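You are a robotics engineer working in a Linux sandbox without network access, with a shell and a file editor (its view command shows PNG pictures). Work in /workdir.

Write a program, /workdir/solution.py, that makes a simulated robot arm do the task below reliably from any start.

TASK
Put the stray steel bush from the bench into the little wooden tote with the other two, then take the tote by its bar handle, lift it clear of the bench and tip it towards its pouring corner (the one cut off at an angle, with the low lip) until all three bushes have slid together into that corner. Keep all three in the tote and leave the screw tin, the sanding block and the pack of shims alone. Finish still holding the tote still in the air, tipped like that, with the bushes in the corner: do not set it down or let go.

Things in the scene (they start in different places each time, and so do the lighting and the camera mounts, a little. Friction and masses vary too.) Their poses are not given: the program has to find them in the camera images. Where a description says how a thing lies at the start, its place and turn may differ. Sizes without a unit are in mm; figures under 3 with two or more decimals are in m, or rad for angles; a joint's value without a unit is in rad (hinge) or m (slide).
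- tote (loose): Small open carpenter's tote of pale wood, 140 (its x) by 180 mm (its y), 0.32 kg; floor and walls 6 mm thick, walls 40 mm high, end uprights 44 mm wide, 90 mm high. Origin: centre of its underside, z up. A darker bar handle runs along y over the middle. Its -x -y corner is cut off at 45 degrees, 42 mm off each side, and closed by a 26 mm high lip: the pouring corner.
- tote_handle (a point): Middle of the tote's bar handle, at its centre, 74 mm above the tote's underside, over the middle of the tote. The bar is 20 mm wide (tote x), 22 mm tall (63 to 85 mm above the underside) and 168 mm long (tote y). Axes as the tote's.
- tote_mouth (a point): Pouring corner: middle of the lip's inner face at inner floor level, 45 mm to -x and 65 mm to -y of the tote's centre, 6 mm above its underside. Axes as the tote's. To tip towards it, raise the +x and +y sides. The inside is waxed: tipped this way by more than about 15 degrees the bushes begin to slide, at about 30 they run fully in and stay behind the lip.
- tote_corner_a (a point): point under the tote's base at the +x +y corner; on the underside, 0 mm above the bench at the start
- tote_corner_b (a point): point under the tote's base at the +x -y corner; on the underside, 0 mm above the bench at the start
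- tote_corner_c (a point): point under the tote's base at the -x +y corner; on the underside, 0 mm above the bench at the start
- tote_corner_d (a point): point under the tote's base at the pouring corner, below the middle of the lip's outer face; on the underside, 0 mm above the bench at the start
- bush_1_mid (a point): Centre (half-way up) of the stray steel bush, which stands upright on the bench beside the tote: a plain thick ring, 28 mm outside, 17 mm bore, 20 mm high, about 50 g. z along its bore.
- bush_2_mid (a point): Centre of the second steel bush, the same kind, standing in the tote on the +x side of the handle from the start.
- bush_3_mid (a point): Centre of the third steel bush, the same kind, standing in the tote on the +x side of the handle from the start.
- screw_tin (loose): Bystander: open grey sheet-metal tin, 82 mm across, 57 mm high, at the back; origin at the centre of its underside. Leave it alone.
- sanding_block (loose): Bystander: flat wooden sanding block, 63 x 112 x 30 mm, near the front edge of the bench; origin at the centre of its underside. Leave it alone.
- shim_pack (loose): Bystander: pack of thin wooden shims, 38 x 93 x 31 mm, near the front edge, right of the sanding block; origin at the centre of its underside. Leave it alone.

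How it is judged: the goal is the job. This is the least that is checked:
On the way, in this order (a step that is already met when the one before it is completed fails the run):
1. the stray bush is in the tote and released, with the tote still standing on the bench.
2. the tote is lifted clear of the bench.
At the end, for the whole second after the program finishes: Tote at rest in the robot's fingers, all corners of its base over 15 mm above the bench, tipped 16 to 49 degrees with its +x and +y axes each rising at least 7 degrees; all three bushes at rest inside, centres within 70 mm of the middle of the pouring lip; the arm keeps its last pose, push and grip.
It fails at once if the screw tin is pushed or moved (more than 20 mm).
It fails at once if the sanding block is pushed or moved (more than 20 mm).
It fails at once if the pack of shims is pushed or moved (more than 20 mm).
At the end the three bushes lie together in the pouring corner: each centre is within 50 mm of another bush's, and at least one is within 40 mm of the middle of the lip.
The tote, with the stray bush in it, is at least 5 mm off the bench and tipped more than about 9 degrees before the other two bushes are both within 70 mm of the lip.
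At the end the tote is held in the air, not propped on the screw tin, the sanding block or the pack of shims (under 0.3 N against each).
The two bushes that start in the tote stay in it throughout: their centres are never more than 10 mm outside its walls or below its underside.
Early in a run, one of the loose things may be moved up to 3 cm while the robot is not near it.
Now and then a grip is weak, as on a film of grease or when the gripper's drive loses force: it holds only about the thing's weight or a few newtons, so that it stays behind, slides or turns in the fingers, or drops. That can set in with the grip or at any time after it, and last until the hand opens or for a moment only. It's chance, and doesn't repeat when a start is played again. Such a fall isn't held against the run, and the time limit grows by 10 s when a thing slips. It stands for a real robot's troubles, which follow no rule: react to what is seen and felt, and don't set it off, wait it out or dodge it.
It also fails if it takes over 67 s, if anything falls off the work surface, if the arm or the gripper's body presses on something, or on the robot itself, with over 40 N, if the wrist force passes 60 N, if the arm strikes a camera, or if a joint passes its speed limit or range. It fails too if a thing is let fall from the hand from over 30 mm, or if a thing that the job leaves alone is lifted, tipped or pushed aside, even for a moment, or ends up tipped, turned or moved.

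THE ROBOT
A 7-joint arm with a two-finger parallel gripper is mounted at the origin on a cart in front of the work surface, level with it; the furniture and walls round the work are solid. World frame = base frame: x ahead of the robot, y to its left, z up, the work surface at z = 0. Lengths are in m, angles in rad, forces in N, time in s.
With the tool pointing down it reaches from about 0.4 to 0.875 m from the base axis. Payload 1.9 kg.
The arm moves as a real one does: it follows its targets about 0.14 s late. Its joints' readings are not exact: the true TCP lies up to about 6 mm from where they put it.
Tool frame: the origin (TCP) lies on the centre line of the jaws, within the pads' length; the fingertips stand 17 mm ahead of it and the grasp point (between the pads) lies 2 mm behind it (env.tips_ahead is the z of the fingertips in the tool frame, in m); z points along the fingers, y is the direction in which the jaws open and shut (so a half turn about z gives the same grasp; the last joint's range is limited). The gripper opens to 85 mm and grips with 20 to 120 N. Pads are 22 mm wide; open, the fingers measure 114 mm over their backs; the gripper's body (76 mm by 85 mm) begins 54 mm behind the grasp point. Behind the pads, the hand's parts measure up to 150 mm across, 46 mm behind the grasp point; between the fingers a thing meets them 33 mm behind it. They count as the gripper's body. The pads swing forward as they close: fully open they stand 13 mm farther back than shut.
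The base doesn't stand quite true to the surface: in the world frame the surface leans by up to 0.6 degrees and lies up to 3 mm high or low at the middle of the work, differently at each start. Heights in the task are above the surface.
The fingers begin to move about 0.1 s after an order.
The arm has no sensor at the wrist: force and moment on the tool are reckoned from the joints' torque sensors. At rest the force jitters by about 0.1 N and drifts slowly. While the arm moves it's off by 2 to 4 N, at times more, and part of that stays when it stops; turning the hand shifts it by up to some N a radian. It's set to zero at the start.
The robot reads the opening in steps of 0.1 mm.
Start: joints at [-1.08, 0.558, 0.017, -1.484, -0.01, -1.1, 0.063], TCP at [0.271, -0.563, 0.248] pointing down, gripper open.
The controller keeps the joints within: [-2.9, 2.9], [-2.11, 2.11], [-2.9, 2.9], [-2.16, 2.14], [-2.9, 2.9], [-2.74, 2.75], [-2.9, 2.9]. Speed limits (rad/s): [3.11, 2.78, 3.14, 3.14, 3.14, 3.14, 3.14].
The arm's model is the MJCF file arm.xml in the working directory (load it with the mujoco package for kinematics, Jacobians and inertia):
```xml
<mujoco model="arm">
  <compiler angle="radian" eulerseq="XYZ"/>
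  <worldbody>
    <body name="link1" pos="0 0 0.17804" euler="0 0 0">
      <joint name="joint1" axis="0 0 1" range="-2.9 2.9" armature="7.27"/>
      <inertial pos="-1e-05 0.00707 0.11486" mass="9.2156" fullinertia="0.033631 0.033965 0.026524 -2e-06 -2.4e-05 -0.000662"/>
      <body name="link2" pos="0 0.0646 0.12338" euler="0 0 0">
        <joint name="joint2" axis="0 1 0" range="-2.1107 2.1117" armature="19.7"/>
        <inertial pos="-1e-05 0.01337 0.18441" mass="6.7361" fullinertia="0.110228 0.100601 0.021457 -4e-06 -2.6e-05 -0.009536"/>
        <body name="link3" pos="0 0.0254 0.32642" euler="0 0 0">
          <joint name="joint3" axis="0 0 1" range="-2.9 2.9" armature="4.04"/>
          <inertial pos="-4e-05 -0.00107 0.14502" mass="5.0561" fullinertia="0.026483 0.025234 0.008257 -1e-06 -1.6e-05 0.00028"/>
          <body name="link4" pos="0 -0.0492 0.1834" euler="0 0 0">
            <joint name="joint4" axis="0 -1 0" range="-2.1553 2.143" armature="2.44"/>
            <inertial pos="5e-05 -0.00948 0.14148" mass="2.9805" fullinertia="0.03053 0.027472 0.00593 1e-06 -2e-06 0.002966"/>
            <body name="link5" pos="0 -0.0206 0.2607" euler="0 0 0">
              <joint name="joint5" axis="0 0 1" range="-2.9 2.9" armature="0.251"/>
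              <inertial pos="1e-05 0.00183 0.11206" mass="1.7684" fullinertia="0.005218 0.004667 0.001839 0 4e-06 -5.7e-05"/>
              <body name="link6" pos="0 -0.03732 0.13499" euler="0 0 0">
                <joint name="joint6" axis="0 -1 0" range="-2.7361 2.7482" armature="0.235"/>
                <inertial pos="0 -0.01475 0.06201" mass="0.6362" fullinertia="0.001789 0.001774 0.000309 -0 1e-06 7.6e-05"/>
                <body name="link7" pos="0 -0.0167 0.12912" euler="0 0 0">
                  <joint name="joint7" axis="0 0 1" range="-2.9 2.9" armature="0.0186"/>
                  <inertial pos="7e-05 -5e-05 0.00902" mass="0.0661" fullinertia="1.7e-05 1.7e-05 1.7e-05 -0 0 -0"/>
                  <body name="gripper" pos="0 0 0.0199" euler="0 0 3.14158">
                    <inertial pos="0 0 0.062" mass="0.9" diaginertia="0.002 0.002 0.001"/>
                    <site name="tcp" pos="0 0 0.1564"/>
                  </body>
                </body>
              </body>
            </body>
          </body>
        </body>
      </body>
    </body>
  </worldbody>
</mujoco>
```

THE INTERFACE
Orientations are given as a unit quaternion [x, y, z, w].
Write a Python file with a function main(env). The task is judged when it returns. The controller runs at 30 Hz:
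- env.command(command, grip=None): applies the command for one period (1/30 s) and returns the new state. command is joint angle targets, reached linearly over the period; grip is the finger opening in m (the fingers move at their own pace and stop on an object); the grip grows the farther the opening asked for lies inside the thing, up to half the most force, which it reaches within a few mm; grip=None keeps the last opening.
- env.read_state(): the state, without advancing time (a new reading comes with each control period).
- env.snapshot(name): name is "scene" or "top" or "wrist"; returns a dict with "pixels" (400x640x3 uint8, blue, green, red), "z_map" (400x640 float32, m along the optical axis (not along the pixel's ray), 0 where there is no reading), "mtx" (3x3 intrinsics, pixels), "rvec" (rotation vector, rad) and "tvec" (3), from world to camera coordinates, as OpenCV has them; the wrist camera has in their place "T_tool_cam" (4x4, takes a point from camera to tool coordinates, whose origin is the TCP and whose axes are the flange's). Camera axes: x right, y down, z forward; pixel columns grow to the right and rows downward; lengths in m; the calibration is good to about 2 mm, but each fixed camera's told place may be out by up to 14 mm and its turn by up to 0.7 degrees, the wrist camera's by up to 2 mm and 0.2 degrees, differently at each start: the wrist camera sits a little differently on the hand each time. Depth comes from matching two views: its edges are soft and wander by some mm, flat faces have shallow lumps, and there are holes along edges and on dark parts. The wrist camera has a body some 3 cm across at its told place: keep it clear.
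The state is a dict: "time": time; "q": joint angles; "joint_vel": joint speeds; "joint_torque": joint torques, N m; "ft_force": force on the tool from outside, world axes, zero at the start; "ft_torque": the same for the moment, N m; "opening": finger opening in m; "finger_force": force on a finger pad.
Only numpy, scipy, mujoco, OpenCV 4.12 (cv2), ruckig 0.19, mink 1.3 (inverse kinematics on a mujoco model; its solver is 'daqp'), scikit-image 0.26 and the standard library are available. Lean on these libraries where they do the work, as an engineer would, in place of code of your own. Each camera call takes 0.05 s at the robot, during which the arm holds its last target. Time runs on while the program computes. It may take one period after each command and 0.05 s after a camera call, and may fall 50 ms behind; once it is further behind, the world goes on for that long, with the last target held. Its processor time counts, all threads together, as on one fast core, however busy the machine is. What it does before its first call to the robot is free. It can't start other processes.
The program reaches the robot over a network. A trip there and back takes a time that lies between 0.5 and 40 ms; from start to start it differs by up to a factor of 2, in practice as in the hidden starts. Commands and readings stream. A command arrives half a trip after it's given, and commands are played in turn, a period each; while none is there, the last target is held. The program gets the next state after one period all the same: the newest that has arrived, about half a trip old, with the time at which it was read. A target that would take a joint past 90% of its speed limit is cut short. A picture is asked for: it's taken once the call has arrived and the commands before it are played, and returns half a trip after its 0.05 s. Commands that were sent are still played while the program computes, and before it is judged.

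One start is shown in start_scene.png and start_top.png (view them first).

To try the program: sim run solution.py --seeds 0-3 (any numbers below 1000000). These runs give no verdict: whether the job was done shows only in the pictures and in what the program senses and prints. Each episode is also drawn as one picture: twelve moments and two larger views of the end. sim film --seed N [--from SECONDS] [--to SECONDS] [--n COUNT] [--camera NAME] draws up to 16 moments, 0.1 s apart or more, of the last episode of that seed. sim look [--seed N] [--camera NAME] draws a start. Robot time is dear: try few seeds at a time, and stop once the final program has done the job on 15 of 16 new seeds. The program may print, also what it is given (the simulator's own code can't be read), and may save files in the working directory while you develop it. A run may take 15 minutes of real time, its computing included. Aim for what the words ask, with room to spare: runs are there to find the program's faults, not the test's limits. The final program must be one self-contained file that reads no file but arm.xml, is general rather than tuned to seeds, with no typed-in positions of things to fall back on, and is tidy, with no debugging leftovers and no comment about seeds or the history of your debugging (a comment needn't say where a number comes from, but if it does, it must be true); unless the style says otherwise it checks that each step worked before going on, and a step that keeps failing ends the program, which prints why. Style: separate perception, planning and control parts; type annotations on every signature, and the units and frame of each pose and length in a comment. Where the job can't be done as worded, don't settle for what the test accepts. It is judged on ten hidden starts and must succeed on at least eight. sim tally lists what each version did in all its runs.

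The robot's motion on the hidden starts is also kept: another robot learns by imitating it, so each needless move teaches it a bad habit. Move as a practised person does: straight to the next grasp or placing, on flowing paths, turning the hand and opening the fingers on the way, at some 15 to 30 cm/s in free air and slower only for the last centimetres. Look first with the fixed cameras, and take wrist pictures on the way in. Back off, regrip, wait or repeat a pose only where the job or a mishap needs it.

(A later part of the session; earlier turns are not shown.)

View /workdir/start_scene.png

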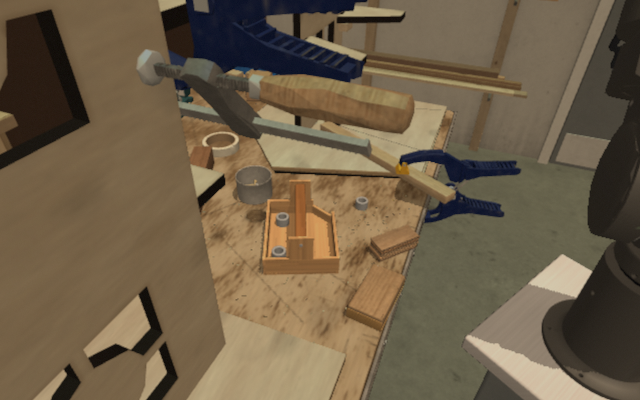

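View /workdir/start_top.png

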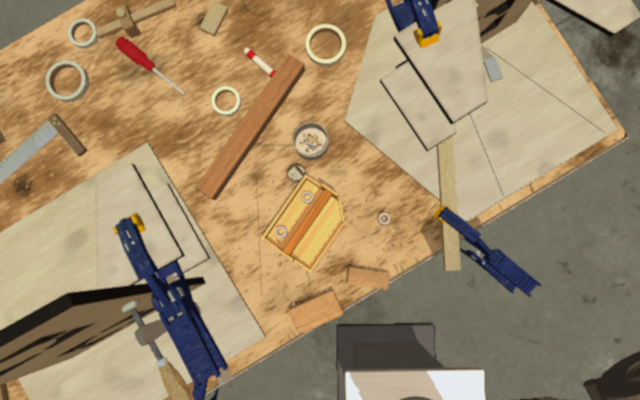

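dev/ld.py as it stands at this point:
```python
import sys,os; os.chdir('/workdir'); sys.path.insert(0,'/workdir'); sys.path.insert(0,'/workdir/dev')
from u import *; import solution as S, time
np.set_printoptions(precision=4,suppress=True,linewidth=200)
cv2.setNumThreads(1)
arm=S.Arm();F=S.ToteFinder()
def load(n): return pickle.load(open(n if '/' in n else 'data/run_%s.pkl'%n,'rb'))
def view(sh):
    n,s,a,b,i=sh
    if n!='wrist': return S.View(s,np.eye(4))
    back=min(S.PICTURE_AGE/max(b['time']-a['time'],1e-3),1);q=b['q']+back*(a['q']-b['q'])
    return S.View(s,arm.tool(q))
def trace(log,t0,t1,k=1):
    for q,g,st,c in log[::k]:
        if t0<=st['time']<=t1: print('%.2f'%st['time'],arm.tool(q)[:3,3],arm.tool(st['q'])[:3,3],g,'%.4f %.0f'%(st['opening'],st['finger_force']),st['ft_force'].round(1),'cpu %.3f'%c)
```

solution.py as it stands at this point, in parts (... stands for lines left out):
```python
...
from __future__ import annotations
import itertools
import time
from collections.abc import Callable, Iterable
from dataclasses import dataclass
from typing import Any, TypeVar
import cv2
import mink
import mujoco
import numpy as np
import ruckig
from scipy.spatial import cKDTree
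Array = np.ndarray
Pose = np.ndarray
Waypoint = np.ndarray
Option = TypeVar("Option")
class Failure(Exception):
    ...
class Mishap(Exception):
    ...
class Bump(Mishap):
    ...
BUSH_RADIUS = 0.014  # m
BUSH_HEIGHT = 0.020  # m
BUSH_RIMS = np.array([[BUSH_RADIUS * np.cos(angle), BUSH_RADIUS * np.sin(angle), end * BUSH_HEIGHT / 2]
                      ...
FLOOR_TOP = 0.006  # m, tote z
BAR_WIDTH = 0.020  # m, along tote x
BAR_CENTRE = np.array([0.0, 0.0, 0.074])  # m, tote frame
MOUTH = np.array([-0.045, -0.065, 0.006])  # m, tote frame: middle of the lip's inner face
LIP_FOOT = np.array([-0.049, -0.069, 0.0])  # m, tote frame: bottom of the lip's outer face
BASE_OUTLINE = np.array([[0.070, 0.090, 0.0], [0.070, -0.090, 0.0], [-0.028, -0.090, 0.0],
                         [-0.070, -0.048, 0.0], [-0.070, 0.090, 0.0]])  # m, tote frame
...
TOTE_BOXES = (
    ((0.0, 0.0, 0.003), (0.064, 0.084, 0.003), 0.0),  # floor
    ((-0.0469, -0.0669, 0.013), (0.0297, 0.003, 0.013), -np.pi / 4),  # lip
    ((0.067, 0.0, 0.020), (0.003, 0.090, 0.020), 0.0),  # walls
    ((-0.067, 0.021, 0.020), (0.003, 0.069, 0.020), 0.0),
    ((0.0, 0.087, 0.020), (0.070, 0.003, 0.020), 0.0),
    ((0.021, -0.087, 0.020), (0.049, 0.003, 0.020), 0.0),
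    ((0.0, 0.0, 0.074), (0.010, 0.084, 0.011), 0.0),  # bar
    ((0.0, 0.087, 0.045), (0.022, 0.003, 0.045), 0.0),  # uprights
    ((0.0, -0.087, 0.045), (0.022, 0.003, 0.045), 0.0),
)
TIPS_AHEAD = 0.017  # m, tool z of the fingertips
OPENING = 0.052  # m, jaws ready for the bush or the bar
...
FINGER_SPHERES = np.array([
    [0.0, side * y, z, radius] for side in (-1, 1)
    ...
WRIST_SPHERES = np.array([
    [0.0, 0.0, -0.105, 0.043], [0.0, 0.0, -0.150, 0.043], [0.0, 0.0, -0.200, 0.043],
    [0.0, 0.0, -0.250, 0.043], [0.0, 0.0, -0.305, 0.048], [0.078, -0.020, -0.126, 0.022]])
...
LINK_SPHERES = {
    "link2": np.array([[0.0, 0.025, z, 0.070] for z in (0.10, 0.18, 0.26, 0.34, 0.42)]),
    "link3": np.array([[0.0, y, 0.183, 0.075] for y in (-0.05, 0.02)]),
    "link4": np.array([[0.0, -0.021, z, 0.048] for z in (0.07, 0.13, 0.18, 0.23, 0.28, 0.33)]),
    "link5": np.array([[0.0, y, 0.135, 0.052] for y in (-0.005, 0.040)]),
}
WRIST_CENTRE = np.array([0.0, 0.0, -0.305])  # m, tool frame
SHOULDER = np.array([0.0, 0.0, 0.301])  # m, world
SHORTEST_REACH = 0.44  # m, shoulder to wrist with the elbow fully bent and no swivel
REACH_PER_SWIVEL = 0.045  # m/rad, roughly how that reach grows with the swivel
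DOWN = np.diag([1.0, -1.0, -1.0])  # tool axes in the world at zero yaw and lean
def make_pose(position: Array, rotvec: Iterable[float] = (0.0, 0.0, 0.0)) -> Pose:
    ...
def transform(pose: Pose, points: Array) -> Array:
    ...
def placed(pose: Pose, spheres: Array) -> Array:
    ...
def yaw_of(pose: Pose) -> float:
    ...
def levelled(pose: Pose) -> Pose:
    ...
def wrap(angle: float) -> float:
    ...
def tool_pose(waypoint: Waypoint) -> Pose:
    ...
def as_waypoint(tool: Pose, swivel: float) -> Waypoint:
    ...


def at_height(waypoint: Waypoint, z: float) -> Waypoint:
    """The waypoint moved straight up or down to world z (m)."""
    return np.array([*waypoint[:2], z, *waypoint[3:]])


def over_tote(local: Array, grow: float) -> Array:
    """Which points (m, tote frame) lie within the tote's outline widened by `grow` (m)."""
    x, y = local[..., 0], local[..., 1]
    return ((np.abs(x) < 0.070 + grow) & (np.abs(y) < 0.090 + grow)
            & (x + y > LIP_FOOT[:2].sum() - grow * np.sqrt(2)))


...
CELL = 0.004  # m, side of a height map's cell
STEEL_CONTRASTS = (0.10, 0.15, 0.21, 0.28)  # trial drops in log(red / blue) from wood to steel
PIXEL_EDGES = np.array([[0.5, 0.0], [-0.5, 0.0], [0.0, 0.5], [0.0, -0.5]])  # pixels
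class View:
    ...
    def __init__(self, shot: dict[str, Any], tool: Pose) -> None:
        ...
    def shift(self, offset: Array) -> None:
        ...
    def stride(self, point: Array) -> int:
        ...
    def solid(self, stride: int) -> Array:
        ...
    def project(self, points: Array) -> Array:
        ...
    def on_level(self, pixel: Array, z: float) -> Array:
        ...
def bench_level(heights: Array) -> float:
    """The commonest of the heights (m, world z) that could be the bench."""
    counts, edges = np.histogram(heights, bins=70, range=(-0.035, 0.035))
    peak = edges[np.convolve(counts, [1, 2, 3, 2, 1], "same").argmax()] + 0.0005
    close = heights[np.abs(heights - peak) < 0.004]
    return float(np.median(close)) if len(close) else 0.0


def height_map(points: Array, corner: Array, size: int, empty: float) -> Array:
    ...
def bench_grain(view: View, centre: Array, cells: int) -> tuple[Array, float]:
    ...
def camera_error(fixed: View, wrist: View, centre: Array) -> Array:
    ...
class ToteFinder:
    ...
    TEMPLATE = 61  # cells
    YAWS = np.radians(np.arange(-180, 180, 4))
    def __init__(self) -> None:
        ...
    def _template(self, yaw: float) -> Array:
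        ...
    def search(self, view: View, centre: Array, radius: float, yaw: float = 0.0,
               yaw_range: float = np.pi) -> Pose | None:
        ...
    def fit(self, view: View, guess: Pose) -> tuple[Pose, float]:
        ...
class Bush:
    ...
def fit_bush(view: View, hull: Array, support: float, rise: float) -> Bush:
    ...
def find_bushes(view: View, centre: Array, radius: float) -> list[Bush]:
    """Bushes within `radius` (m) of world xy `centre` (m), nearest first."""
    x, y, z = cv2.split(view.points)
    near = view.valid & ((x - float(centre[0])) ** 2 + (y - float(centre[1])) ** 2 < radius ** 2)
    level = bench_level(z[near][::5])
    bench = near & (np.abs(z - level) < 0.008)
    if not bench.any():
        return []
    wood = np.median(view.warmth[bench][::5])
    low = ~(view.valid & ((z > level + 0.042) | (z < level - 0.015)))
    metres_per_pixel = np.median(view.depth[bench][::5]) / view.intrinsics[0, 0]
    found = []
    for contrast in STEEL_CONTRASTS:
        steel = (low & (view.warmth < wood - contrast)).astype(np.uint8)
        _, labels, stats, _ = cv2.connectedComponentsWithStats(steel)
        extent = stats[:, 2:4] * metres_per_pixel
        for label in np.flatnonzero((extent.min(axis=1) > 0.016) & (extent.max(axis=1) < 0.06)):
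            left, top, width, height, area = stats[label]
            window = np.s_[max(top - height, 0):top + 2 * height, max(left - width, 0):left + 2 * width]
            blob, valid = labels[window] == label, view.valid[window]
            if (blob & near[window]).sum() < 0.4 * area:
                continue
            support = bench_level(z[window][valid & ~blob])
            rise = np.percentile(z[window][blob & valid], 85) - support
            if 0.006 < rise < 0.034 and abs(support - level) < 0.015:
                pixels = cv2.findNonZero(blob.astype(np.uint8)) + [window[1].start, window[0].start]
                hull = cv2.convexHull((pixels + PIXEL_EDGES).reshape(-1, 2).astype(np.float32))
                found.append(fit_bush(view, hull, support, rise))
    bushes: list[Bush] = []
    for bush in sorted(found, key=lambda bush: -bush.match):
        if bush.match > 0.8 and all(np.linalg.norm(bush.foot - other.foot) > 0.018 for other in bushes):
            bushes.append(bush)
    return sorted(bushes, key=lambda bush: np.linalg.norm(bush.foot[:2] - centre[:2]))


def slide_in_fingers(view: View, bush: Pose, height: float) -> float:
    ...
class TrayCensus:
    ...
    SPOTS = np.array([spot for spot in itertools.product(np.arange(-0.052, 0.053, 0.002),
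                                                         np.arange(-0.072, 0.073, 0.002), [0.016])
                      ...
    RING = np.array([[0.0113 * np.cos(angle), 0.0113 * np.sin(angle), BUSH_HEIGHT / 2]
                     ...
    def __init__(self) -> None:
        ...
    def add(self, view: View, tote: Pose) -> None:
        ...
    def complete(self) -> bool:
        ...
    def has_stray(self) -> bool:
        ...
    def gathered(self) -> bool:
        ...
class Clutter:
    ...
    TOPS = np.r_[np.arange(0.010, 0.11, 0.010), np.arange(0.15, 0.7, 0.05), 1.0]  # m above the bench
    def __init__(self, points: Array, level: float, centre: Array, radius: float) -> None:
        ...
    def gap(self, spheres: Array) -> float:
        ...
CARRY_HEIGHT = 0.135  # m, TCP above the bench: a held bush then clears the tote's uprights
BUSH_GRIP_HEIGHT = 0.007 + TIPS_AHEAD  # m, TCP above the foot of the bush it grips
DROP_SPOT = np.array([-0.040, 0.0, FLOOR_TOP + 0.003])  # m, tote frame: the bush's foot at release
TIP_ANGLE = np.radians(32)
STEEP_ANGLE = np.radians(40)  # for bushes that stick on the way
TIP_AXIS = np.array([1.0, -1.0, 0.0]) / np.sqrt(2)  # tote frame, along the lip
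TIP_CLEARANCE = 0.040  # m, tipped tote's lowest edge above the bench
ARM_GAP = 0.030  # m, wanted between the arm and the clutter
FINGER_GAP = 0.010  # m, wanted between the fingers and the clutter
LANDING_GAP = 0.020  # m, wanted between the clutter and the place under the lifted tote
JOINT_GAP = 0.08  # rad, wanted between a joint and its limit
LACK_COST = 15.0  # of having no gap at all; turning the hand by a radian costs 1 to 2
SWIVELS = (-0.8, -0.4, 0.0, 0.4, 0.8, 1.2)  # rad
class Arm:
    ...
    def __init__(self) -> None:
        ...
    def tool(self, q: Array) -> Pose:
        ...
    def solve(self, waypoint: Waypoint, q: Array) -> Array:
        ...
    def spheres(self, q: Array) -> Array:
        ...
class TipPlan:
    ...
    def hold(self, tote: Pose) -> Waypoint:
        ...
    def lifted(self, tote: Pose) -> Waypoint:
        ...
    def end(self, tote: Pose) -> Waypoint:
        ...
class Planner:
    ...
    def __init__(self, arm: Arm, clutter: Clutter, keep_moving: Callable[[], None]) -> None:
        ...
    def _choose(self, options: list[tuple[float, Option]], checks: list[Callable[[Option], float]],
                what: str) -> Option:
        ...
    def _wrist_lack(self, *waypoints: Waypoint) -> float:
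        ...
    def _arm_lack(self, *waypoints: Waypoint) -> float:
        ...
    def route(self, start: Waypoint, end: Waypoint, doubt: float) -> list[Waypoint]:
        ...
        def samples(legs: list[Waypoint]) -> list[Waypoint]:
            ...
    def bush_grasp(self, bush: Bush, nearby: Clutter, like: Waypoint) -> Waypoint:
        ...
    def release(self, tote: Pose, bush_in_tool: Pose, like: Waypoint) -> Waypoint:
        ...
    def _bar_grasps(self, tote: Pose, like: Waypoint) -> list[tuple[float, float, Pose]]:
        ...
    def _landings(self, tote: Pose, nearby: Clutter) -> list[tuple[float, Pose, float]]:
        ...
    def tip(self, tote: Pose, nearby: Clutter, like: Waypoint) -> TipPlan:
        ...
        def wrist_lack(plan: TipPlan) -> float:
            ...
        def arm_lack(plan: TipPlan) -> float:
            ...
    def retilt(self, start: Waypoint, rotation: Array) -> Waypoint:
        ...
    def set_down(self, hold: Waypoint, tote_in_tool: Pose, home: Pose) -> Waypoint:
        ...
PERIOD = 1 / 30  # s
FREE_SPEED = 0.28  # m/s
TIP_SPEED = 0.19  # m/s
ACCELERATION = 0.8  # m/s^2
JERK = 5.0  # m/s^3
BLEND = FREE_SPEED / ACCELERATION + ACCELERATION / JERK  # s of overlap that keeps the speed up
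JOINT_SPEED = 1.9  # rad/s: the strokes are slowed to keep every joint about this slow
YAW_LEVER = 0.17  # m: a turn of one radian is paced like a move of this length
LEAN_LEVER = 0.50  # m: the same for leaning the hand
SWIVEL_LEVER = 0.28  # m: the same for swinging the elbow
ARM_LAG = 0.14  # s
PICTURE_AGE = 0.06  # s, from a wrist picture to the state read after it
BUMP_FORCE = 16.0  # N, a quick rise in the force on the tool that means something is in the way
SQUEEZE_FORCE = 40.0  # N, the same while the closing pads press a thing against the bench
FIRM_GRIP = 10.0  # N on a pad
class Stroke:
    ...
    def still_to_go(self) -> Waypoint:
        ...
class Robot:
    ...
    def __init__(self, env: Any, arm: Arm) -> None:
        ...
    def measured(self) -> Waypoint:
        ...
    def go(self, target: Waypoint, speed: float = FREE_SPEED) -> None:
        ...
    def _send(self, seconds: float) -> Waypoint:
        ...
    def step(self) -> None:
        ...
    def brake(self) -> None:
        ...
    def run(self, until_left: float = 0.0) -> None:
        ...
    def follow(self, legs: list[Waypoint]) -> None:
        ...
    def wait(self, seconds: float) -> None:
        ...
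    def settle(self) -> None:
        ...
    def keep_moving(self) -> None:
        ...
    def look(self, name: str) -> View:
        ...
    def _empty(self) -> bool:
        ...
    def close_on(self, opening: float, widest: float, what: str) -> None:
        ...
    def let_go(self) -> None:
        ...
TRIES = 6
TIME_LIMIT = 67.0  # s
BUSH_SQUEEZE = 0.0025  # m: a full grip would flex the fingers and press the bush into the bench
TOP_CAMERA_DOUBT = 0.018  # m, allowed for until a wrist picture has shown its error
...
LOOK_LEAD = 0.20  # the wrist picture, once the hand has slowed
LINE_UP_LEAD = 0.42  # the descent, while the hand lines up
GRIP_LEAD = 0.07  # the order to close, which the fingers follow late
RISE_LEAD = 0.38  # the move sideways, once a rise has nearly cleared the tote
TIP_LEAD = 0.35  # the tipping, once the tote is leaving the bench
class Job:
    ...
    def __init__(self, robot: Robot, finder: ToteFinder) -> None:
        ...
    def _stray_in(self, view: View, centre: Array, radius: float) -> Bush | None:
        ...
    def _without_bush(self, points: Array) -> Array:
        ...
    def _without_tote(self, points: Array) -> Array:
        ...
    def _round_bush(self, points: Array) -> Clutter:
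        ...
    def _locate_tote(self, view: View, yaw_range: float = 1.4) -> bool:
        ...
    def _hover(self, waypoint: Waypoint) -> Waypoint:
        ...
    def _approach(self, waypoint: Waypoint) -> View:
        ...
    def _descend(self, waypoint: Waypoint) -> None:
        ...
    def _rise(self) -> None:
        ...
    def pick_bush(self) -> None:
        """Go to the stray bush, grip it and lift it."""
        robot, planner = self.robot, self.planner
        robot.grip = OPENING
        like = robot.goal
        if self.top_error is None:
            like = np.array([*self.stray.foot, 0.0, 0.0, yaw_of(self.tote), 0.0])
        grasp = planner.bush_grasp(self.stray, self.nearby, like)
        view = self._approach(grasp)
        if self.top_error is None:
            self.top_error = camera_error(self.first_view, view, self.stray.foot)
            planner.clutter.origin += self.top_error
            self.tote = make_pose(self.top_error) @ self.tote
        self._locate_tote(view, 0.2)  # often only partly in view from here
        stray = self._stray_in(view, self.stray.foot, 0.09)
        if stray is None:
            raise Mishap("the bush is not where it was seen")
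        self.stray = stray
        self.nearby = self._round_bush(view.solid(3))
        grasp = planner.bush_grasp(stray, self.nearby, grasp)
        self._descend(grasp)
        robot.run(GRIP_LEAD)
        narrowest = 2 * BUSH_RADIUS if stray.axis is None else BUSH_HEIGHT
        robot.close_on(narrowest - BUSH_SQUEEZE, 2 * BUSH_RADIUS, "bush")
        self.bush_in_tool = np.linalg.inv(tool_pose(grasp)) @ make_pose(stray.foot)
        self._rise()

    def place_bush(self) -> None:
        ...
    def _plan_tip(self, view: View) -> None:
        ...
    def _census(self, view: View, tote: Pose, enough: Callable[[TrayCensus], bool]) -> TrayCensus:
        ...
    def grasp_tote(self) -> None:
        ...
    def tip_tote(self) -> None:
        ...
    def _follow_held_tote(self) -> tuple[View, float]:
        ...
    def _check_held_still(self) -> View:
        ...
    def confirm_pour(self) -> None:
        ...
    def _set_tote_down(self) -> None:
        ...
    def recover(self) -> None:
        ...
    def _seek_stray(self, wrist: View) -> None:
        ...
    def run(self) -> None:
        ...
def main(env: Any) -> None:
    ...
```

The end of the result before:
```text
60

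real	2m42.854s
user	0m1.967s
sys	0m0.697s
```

```bash
cd /workdir/dev && cat > t9.py <<'EOF'
from ld import *
import glob
fs=sorted(glob.glob('data/looks/*.png'))
t=[]
for f in fs:
    x=cv2.resize(cv2.imread(f)[90:330,200:500],(200,160),interpolation=cv2.INTER_AREA); cv2.putText(x,f[-7:-4],(2,14),0,.5,(0,0,255),2); t.append(x)
cv2.imwrite('pics/dbg.png',np.vstack([np.hstack(t[i:i+8]) for i in range(0,56,8)]))
log,shots=load('216496559')
V=[view(s) for s in shots]
for dz in (0,-0.01,-0.025,0.01):
    v=view(shots[3]); v.shift(np.array([0.022,0.018,dz]))
    print(dz,[(b.foot.round(3),round(b.match,2),b.axis) for b in S.find_bushes(v,np.array([0.478,0.282,0]),0.4)])
v=view(shots[3]); c=np.s_[290:345,245:305]
a=shots[3][1]['pixels'][c]; w=cmap(v.warmth[c],0,0.8); h=cmap(v.points[c][...,2],-0.03,0.04,v.valid[c])
cv2.imwrite('pics/dbg2.png',cv2.resize(np.hstack([a,w,h]),None,fx=7,fy=7,interpolation=0))
EOF
python t9.py
```

View /workdir/pics/dbg.png

View /workdir/pics/dbg2.png

```text
0 [(array([0.514, 0.277, 0.009]), 0.94, None), (array([0.449, 0.21 , 0.005]), 0.94, None), (array([ 0.269,  0.315, -0.003]), 0.82, None)]
-0.01 [(array([ 0.514,  0.277, -0.001]), 0.94, None), (array([ 0.449,  0.21 , -0.005]), 0.94, None), (array([ 0.269,  0.315, -0.013]), 0.82, None)]
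-0.025 [(array([ 0.514,  0.277, -0.016]), 0.94, None), (array([ 0.449,  0.21 , -0.02 ]), 0.94, None), (array([ 0.269,  0.315, -0.028]), 0.82, None)]
0.01 [(array([0.514, 0.277, 0.019]), 0.94, None), (array([0.449, 0.21 , 0.015]), 0.94, None), (array([0.269, 0.315, 0.007]), 0.82, None)]
```

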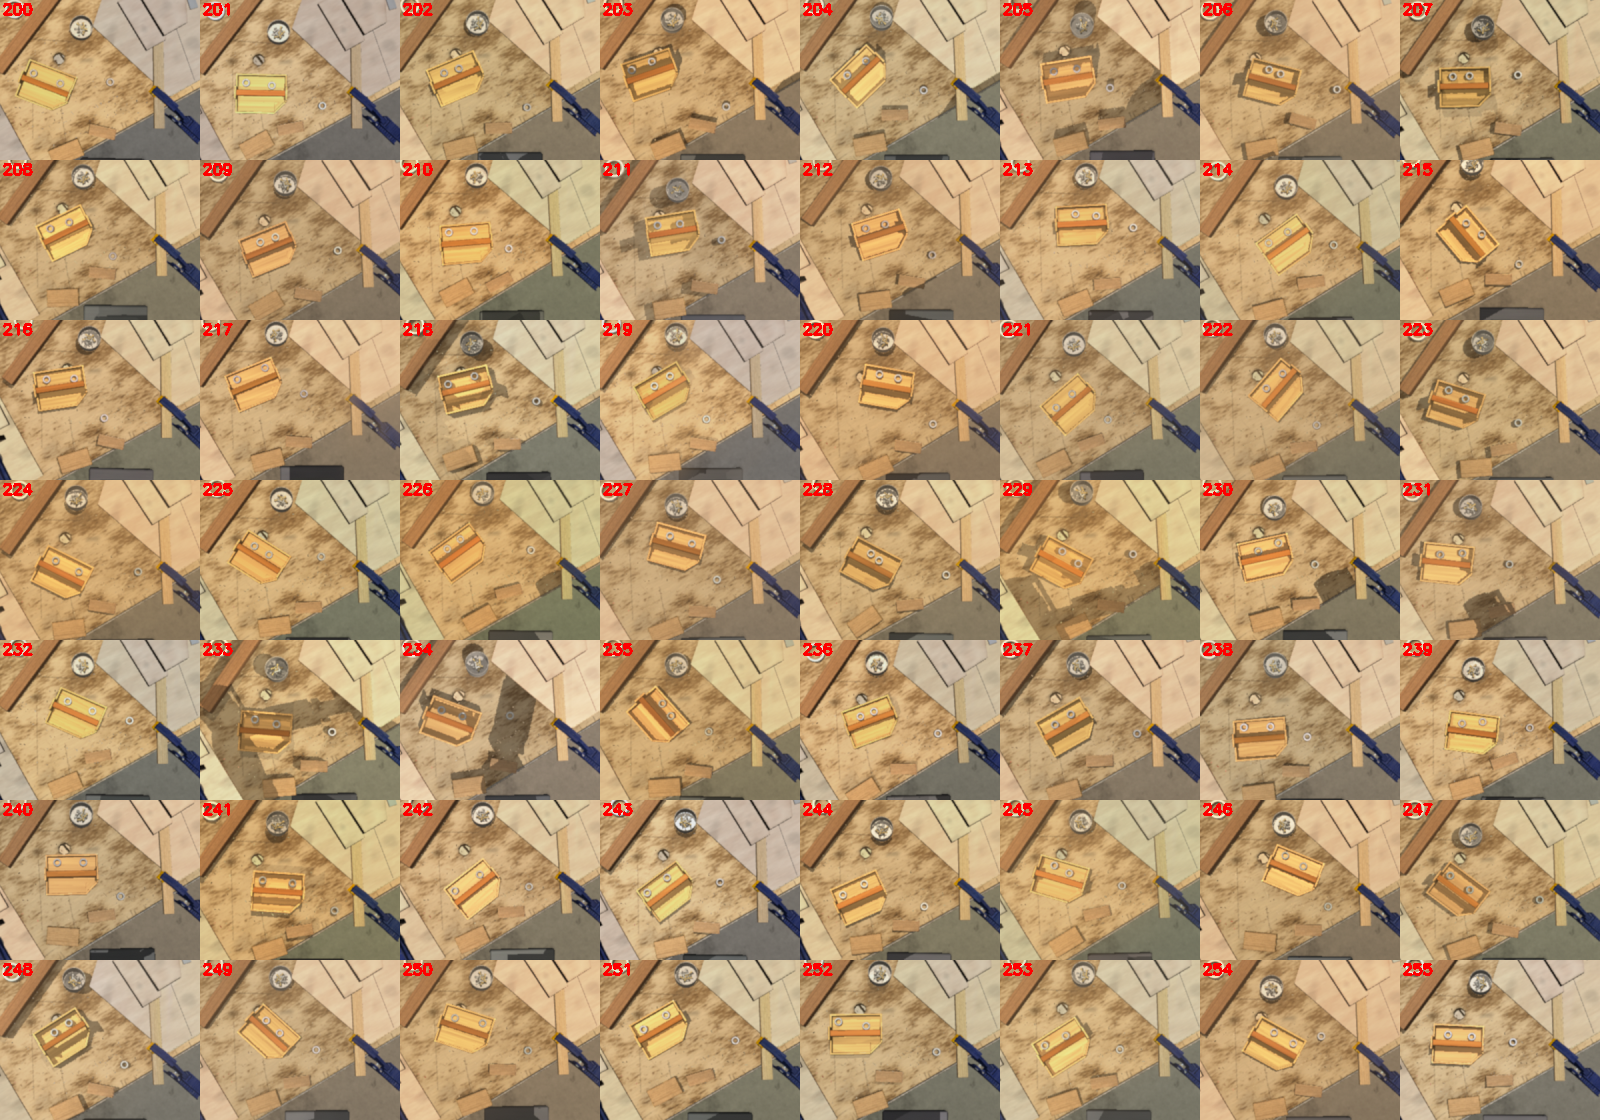

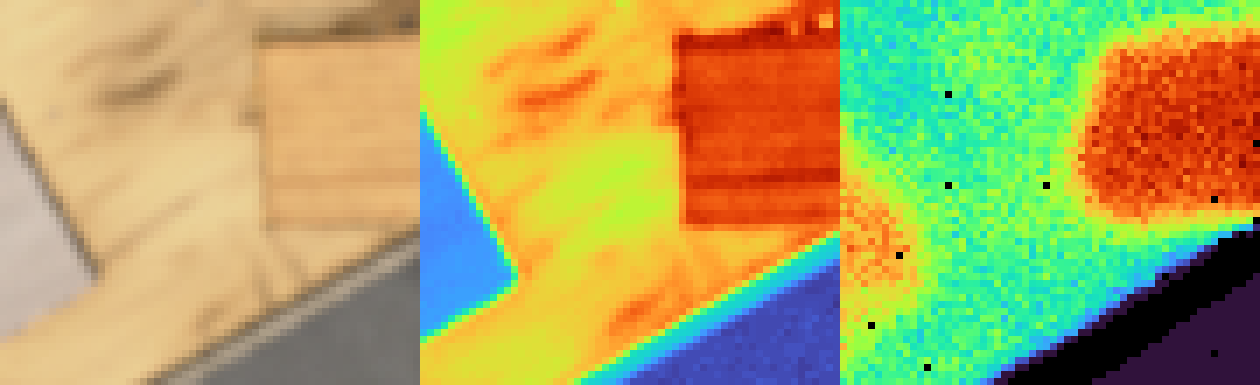

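```bash
cd /workdir/dev && cat > t10.py <<'EOF'
from ld import *
import glob
rec=[]
fb=S.fit_bush
def spy(view,hull,support,rise):
    b=fb(view,hull,support,rise); b.rise=rise
    m=np.zeros(view.depth.shape,np.uint8); cv2.fillConvexPoly(m,np.rint(hull).astype(int),1)
    ring=cv2.dilate(m,np.ones((9,9),np.uint8))-cv2.dilate(m,np.ones((3,3),np.uint8))
    b.con=np.median(view.warmth[ring>0])-np.percentile(view.warmth[m>0],20)
    return b
S.fit_bush=spy
views=[]
for f in sorted(glob.glob('data/cap_*.pkl')):
    d=pickle.load(open(f,'rb'))
    for n in ('top','scene'): views.append((f[-10:-4],n,S.View(d[n],np.eye(4))))
for f in sorted(glob.glob('data/run_*.pkl')):
    for i,sh in enumerate(load(f)[1]): views.append((f[-10:-4]+':%d'%i,sh[0],view(sh)))
print(len(views))
rows=[]
for tag,n,v in views:
    seen=[]
    for c,r in (((0.46,0.25),0.40),((0.55,0.2),0.40),((0.5,0.1),0.35),((0.42,0.1),0.15),((0.5,0.0),0.09)):
        for b in S.find_bushes(v,np.array([*c,0]),r):
            if all(np.linalg.norm(b.foot-o.foot)>0.01 for o in seen): seen.append(b); rows.append((n,tag,b,v))
for n in ('top','scene','wrist'):
    R=sorted([r for r in rows if r[0]==n],key=lambda r:r[2].match)
    print(n,len(R),'rise pct',np.percentile([r[2].rise for r in R],[0,5,25,50,100]))
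    for _,tag,b,v in R:
        if b.match<0.88 or b.rise<0.011 or b.con<0.2: print('  ',tag,b.foot.round(3),b.axis and round(b.axis,1),'match %.2f rise %.4f con %.2f'%(b.match,b.rise,b.con))
EOF
python t10.py
```

```text
201
top 116 rise pct [0.006  0.0084 0.01   0.0117 0.0267]
   496559:3 [ 0.247  0.297 -0.003] None match 0.82 rise 0.0087 con 0.07
   252261:3 [ 0.598  0.235 -0.001] None match 0.85 rise 0.0146 con 0.59
   814969:8 [0.553 0.219 0.018] None match 0.86 rise 0.0156 con 0.49
   252261:3 [ 0.444  0.11  -0.009] 0.0 match 0.87 rise 0.0267 con 0.39
   504903:0 [0.592 0.189 0.013] None match 0.89 rise 0.0089 con 0.46
   087075:0 [0.598 0.235 0.002] None match 0.90 rise 0.0106 con 0.62
   252261:0 [0.598 0.235 0.002] None match 0.90 rise 0.0106 con 0.62
   709087 [0.593 0.189 0.009] None match 0.90 rise 0.0091 con 0.46
   504903:0 [0.566 0.282 0.007] None match 0.90 rise 0.0092 con 0.47
   709087 [0.566 0.282 0.008] None match 0.90 rise 0.0084 con 0.46
   087075:0 [ 0.557  0.177 -0.001] None match 0.91 rise 0.0107 con 0.61
   252261:0 [ 0.557  0.177 -0.001] None match 0.91 rise 0.0107 con 0.61
   823547:0 [0.541 0.226 0.01 ] None match 0.91 rise 0.0105 con 0.55
   814969:0 [0.544 0.35  0.021] None match 0.92 rise 0.0084 con 0.48
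   709035 [0.581 0.25  0.018] None match 0.92 rise 0.0060 con 0.62
   187661:0 [0.581 0.25  0.02 ] None match 0.92 rise 0.0068 con 0.62
   315230:0 [0.581 0.25  0.02 ] None match 0.92 rise 0.0068 con 0.62
   505983 [0.518 0.245 0.011] None match 0.92 rise 0.0087 con 0.68
   505983 [0.552 0.315 0.009] None match 0.93 rise 0.0088 con 0.66
   504903:0 [0.478 0.057 0.002] None match 0.93 rise 0.0104 con 0.35
   709087 [0.478 0.057 0.001] None match 0.93 rise 0.0108 con 0.35
   680642:0 [0.518 0.245 0.011] None match 0.93 rise 0.0063 con 0.68
   680642:0 [0.552 0.315 0.01 ] None match 0.93 rise 0.0088 con 0.66
   678047:0 [ 0.478 -0.039 -0.007] None match 0.93 rise 0.0109 con 0.50
   677993:0 [0.453 0.199 0.008] None match 0.93 rise 0.0109 con 0.57
   777601 [0.427 0.192 0.006] None match 0.93 rise 0.0104 con 0.52
   080768:0 [0.599 0.25  0.015] None match 0.94 rise 0.0108 con 0.67
   676038:0 [0.646 0.22  0.004] None match 0.94 rise 0.0092 con 0.66
   686671 [0.646 0.22  0.003] None match 0.94 rise 0.0096 con 0.67
   258737:0 [ 0.435 -0.002  0.002] None match 0.94 rise 0.0089 con 0.39
   709035 [0.546 0.231 0.019] None match 0.94 rise 0.0064 con 0.61
   496559:3 [0.492 0.259 0.009] None match 0.94 rise 0.0109 con 0.48
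   814969:0 [0.553 0.251 0.02 ] None match 0.94 rise 0.0085 con 0.47
   879499 [0.495 0.245 0.007] None match 0.94 rise 0.0102 con 0.65
   080768:0 [0.406 0.073 0.009] None match 0.94 rise 0.0109 con 0.34
   070200:0 [0.514 0.304 0.011] None match 0.94 rise 0.0107 con 0.52
   709029 [0.546 0.224 0.021] None match 0.94 rise 0.0092 con 0.63
   186643:0 [0.546 0.224 0.02 ] None match 0.94 rise 0.0100 con 0.63
   299567:0 [0.546 0.224 0.02 ] None match 0.94 rise 0.0100 con 0.63
   503840:0 [0.546 0.224 0.02 ] None match 0.94 rise 0.0100 con 0.63
   678047:0 [ 0.621  0.235 -0.003] None match 0.95 rise 0.0087 con 0.65
   677993:0 [0.495 0.245 0.009] None match 0.95 rise 0.0099 con 0.65
   049963 [ 0.621  0.235 -0.004] None match 0.95 rise 0.0090 con 0.65
   258737:0 [0.57  0.279 0.01 ] None match 0.95 rise 0.0108 con 0.64
   807175 [0.563 0.274 0.023] None match 0.95 rise 0.0083 con 0.47
   714029 [ 0.444  0.033 -0.009] None match 0.95 rise 0.0094 con 0.49
   802664:0 [ 0.444  0.033 -0.01 ] None match 0.95 rise 0.0092 con 0.49
   686671 [0.551 0.165 0.003] None match 0.95 rise 0.0098 con 0.65
   676038:0 [0.551 0.165 0.002] None match 0.95 rise 0.0097 con 0.65
   258737:0 [0.549 0.229 0.011] None match 0.96 rise 0.0089 con 0.63
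   814969:0 [0.507 0.084 0.011] None match 0.96 rise 0.0105 con 0.38
   505983 [0.515 0.105 0.003] None match 0.96 rise 0.0104 con 0.40
   505759:0 [ 0.493  0.017 -0.007] None match 0.96 rise 0.0105 con 0.49
   680954 [0.516 0.18  0.021] None match 0.97 rise 0.0093 con 0.61
scene 19 rise pct [0.0135 0.0144 0.0161 0.0171 0.024 ]
   087075:3 [0.553 0.179 0.013] None match 0.81 rise 0.0194 con 0.58
   087075:5 [0.554 0.179 0.013] None match 0.82 rise 0.0189 con 0.57
   709024 [0.596 0.212 0.003] None match 0.82 rise 0.0135 con 0.62
   714029 [0.559 0.277 0.011] None match 0.88 rise 0.0171 con 0.56
wrist 177 rise pct [0.0188 0.019  0.0197 0.02   0.0332]
   503536:2 [0.598 0.204 0.009] None match 0.80 rise 0.0201 con 0.33
   802664:5 [0.562 0.27  0.01 ] None match 0.81 rise 0.0198 con 0.30
   823547:7 [0.58  0.294 0.014] None match 0.81 rise 0.0198 con 0.42
   080768:2 [0.612 0.257 0.012] None match 0.81 rise 0.0202 con 0.36
   080768:3 [0.612 0.258 0.012] None match 0.82 rise 0.0202 con 0.36
   814969:7 [0.568 0.194 0.007] 2.1 match 0.82 rise 0.0268 con 0.42
   315230:1 [0.542 0.233 0.015] None match 0.82 rise 0.0190 con 0.38
   187661:1 [0.542 0.233 0.015] None match 0.82 rise 0.0191 con 0.38
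   823547:1 [0.541 0.226 0.013] None match 0.83 rise 0.0189 con 0.33
   503536:3 [0.503 0.192 0.01 ] None match 0.83 rise 0.0198 con 0.36
   503536:3 [0.516 0.285 0.01 ] None match 0.83 rise 0.0199 con 0.42
   080768:4 [0.551 0.316 0.012] None match 0.84 rise 0.0199 con 0.36
   080768:5 [0.536 0.22  0.006] 2.6 match 0.84 rise 0.0266 con 0.36
   080768:3 [0.512 0.234 0.012] None match 0.84 rise 0.0199 con 0.38
   080768:6 [0.536 0.219 0.006] 0.8 match 0.85 rise 0.0267 con 0.36
   823547:5 [0.541 0.229 0.013] None match 0.85 rise 0.0191 con 0.34
   080768:4 [0.511 0.237 0.012] None match 0.85 rise 0.0198 con 0.42
   823547:3 [0.541 0.228 0.013] None match 0.85 rise 0.0190 con 0.34
   823547:2 [0.541 0.228 0.013] None match 0.85 rise 0.0190 con 0.34
   680642:3 [0.555 0.318 0.015] None match 0.85 rise 0.0201 con 0.44
   080768:6 [0.512 0.244 0.012] None match 0.85 rise 0.0198 con 0.37
   252261:9 [0.518 0.25  0.01 ] 2.4 match 0.85 rise 0.0265 con 0.45
   823547:4 [0.541 0.228 0.013] None match 0.86 rise 0.0189 con 0.34
   814969:1 [0.559 0.255 0.015] None match 0.86 rise 0.0196 con 0.30
   802664:10 [0.559 0.267 0.01 ] None match 0.86 rise 0.0196 con 0.31
   505759:3 [0.502 0.284 0.011] None match 0.86 rise 0.0197 con 0.41
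   823547:10 [0.467 0.275 0.006] 1.8 match 0.86 rise 0.0265 con 0.41
   802664:10 [0.497 0.303 0.01 ] None match 0.86 rise 0.0197 con 0.39
   823547:13 [0.467 0.275 0.006] 1.6 match 0.87 rise 0.0263 con 0.42
   802664:6 [0.559 0.267 0.01 ] None match 0.87 rise 0.0196 con 0.31
   678047:1 [ 0.481 -0.036  0.005] None match 0.87 rise 0.0210 con 0.31
   802664:9 [0.497 0.303 0.01 ] None match 0.87 rise 0.0196 con 0.39
   504903:3 [0.569 0.296 0.009] None match 0.87 rise 0.0195 con 0.29
   299567:1 [0.591 0.281 0.01 ] None match 0.87 rise 0.0194 con 0.43
   503840:1 [0.591 0.281 0.01 ] None match 0.87 rise 0.0194 con 0.43
   186643:1 [0.591 0.281 0.01 ] None match 0.87 rise 0.0194 con 0.43
   503536:2 [0.516 0.281 0.01 ] None match 0.87 rise 0.0202 con 0.32
   505759:1 [0.597 0.287 0.012] None match 0.88 rise 0.0190 con 0.37
   823547:7 [0.499 0.308 0.013] None match 0.88 rise 0.0196 con 0.47
   299567:1 [0.538 0.221 0.009] None match 0.88 rise 0.0192 con 0.38
   503840:1 [0.538 0.221 0.009] None match 0.88 rise 0.0192 con 0.38
   814969:5 [0.551 0.358 0.015] None match 0.88 rise 0.0197 con 0.38
   504903:3 [0.507 0.229 0.008] None match 0.88 rise 0.0200 con 0.40
   087075:7 [0.451 0.105 0.002] 0.0 match 0.88 rise 0.0272 con 0.24
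   802664:5 [0.506 0.308 0.01 ] None match 0.88 rise 0.0199 con 0.40
   802664:9 [0.559 0.267 0.01 ] None match 0.88 rise 0.0197 con 0.31
   080768:5 [0.512 0.244 0.012] None match 0.88 rise 0.0196 con 0.38
```

```bash
cd /workdir && python - <<'EOF'
s=open('solution.py').read()
def rep(a,b):
    global s
    assert s.count(a)==1,a
    s=s.replace(a,b)
rep('''    """The commonest of the heights (m, world z) that could be the bench."""
    counts, edges = np.histogram(heights, bins=70, range=(-0.035, 0.035))
    peak = edges[np.convolve(counts, [1, 2, 3, 2, 1], "same").argmax()] + 0.0005
''','''    """The commonest of the heights (m, world z) that could be the bench, passing over boards on it."""
    counts, edges = np.histogram(heights, bins=70, range=(-0.035, 0.035))  # 1 mm each
    counts = np.convolve(counts, [1, 2, 3, 2, 1], "same")
    lowest = np.argmax(counts >= 0.1 * counts.max())
    peak = edges[counts[:lowest + 16].argmax()] + 0.0005
''')
rep('''            if (blob & near[window]).sum() < 0.4 * area:
                continue
''','''            warmth = view.warmth[window]
            pale_grain = np.percentile(warmth[~blob], 65) - np.percentile(warmth[blob], 20) < 0.16
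            if pale_grain or (blob & near[window]).sum() < 0.4 * area:
                continue
''')
rep('''def over_tote(local''','''def backed_off(waypoint: Waypoint, distance: float) -> Waypoint:
    """The waypoint moved back along the tool's z axis by a distance (m)."""
    return waypoint - np.pad(distance * tool_pose(waypoint)[:3, 2], (0, 4))


def over_tote(local''')
rep('''        view = self._approach(grasp)
''','''        view = self._approach(backed_off(grasp, CARRY_HEIGHT - BUSH_GRIP_HEIGHT))  # no finger hides it from there
''')
open('solution.py','w').write(s)
EOF
cd dev && cat > t11.py <<'EOF'
from ld import *
import glob, solution_v13 as O
views=[]
for f in sorted(glob.glob('data/cap_*.pkl')):
    d=pickle.load(open(f,'rb'))
    for n in ('top','scene'): views.append((f[-10:-4],n,S.View(d[n],np.eye(4))))
for f in sorted(glob.glob('data/run_*.pkl')):
    for i,sh in enumerate(load(f)[1]): views.append((f[-10:-4]+':%d'%i,sh[0],view(sh)))
same=0
for tag,n,v in views:
    for c,r in (((0.46,0.25),0.40),((0.55,0.2),0.40),((0.5,0.1),0.35),((0.42,0.1),0.15),((0.5,0.0),0.09),((0.55,0.25),0.11)):
        a=O.find_bushes(v,np.array([*c,0]),r); b=S.find_bushes(v,np.array([*c,0]),r)
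        lost=[x for x in a if all(np.linalg.norm(x.foot-y.foot)>0.001 for y in b)]
        new=[x for x in b if all(np.linalg.norm(x.foot-y.foot)>0.001 for y in a)]
        same+=len(a)-len(lost)
        if lost or new: print(tag,n,c,r,'lost',[(x.foot.round(3),round(x.match,2)) for x in lost],'new',[(x.foot.round(3),round(x.match,2)) for x in new])
    for c in ((0.48,-0.03),(0.45,0.1),(0.55,0.25)):
        a=O.bench_grain(v,np.array(c),140)[1]; b=S.bench_grain(v,np.array(c),140)[1]
        if abs(a-b)>0.001: print('   level',tag,n,c,round(a,4),round(b,4))
print('same',same)
log,shots=load('216496559');V=[view(s) for s in shots];hand=np.array([0.474,-0.039,0.135])
print(S.find_bushes(V[2],hand,0.35)); e=S.camera_error(V[3],V[2],hand);print(e);V[3].shift(e);print(S.find_bushes(V[3],np.array([0.478,0.282,0]),0.4))
EOF
python t11.py
```

```text
709029 top (0.46, 0.25) 0.4 lost [] new [(array([ 0.59 , -0.043,  0.012]), 0.81)]
709035 top (0.46, 0.25) 0.4 lost [(array([0.546, 0.231, 0.019]), 0.94), (array([0.581, 0.25 , 0.018]), 0.92)] new [(array([0.546, 0.231, 0.018]), 0.94), (array([0.582, 0.251, 0.014]), 0.92)]
709035 top (0.55, 0.2) 0.4 lost [(array([0.546, 0.231, 0.019]), 0.94), (array([0.581, 0.25 , 0.018]), 0.92)] new [(array([0.546, 0.231, 0.018]), 0.94), (array([0.582, 0.251, 0.014]), 0.92)]
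709035 top (0.5, 0.1) 0.35 lost [(array([0.546, 0.231, 0.019]), 0.94), (array([0.581, 0.25 , 0.018]), 0.92)] new [(array([0.546, 0.231, 0.018]), 0.94), (array([0.582, 0.251, 0.014]), 0.92)]
709035 top (0.55, 0.25) 0.11 lost [(array([0.546, 0.231, 0.019]), 0.93)] new [(array([0.547, 0.231, 0.018]), 0.93), (array([0.581, 0.251, 0.014]), 0.93)]
187661:0 top (0.46, 0.25) 0.4 lost [(array([0.581, 0.25 , 0.02 ]), 0.92)] new [(array([0.581, 0.251, 0.016]), 0.92)]
187661:0 top (0.55, 0.2) 0.4 lost [(array([0.581, 0.25 , 0.02 ]), 0.95)] new [(array([0.581, 0.251, 0.016]), 0.95)]
187661:0 top (0.5, 0.1) 0.35 lost [(array([0.581, 0.25 , 0.02 ]), 0.92)] new [(array([0.581, 0.251, 0.016]), 0.92)]
187661:0 top (0.55, 0.25) 0.11 lost [(array([0.581, 0.25 , 0.02 ]), 0.93)] new [(array([0.581, 0.251, 0.016]), 0.93)]
315230:0 top (0.46, 0.25) 0.4 lost [(array([0.581, 0.25 , 0.02 ]), 0.92)] new [(array([0.581, 0.251, 0.016]), 0.92)]
315230:0 top (0.55, 0.2) 0.4 lost [(array([0.581, 0.25 , 0.02 ]), 0.95)] new [(array([0.581, 0.251, 0.016]), 0.95)]
315230:0 top (0.5, 0.1) 0.35 lost [(array([0.581, 0.25 , 0.02 ]), 0.92)] new [(array([0.581, 0.251, 0.016]), 0.92)]
315230:0 top (0.55, 0.25) 0.11 lost [(array([0.581, 0.25 , 0.02 ]), 0.93)] new [(array([0.581, 0.251, 0.016]), 0.93)]
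678047:1 wrist (0.55, 0.2) 0.4 lost [] new [(array([ 0.481, -0.035,  0.005]), 0.87)]
678047:1 wrist (0.5, 0.1) 0.35 lost [] new [(array([ 0.481, -0.036,  0.005]), 0.88)]
   level 802664:6 wrist (0.48, -0.03) 0.0 0.0017
   level 802664:9 wrist (0.48, -0.03) 0.0 0.0019
   level 802664:10 wrist (0.48, -0.03) 0.0 0.0019
814969:0 top (0.46, 0.25) 0.4 lost [(array([0.544, 0.35 , 0.021]), 0.92)] new [(array([0.544, 0.351, 0.019]), 0.92)]
814969:0 top (0.55, 0.2) 0.4 lost [(array([0.544, 0.35 , 0.021]), 0.91)] new [(array([0.544, 0.351, 0.019]), 0.91)]
814969:0 top (0.5, 0.1) 0.35 lost [(array([0.544, 0.35 , 0.021]), 0.92)] new [(array([0.544, 0.351, 0.019]), 0.92)]
814969:0 top (0.55, 0.25) 0.11 lost [(array([0.544, 0.35 , 0.021]), 0.92)] new [(array([0.544, 0.351, 0.019]), 0.92)]
814969:8 top (0.46, 0.25) 0.4 lost [] new [(array([0.533, 0.198, 0.015]), 0.85)]
814969:8 top (0.55, 0.2) 0.4 lost [] new [(array([0.533, 0.198, 0.015]), 0.85)]
814969:8 top (0.5, 0.1) 0.35 lost [] new [(array([0.533, 0.198, 0.015]), 0.85)]
814969:8 top (0.42, 0.1) 0.15 lost [] new [(array([0.533, 0.198, 0.015]), 0.84)]
814969:8 top (0.55, 0.25) 0.11 lost [] new [(array([0.533, 0.198, 0.015]), 0.85)]
814969:13 wrist (0.46, 0.25) 0.4 lost [] new [(array([0.477, 0.517, 0.01 ]), 0.81)]
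814969:13 wrist (0.55, 0.2) 0.4 lost [] new [(array([0.477, 0.517, 0.01 ]), 0.81)]
823547:7 wrist (0.46, 0.25) 0.4 lost [] new [(array([0.688, 0.055, 0.005]), 0.85)]
823547:7 wrist (0.5, 0.1) 0.35 lost [] new [(array([0.688, 0.055, 0.005]), 0.85)]
087075:0 top (0.55, 0.25) 0.11 lost [(array([0.598, 0.235, 0.002]), 0.95)] new [(array([0.599, 0.235, 0.001]), 0.95)]
252261:0 top (0.55, 0.25) 0.11 lost [(array([0.598, 0.235, 0.002]), 0.95)] new [(array([0.599, 0.235, 0.001]), 0.95)]
496559:2 wrist (0.46, 0.25) 0.4 lost [] new [(array([ 0.495, -0.025, -0.001]), 0.94)]
496559:2 wrist (0.55, 0.2) 0.4 lost [] new [(array([ 0.495, -0.025, -0.001]), 0.94)]
496559:2 wrist (0.5, 0.1) 0.35 lost [] new [(array([ 0.495, -0.025, -0.001]), 0.94)]
496559:3 top (0.46, 0.25) 0.4 lost [(array([ 0.247,  0.297, -0.003]), 0.82)] new []
same 1281
[Bush(foot=array([ 0.495 , -0.025 , -0.0005]), axis=None, match=0.9379237464553567)]
[ 0.022   0.014  -0.0019]
[Bush(foot=array([0.5144, 0.2731, 0.0067]), axis=None, match=0.9421074293480161), Bush(foot=array([0.4488, 0.2059, 0.0028]), axis=None, match=0.940499464967206)]
```

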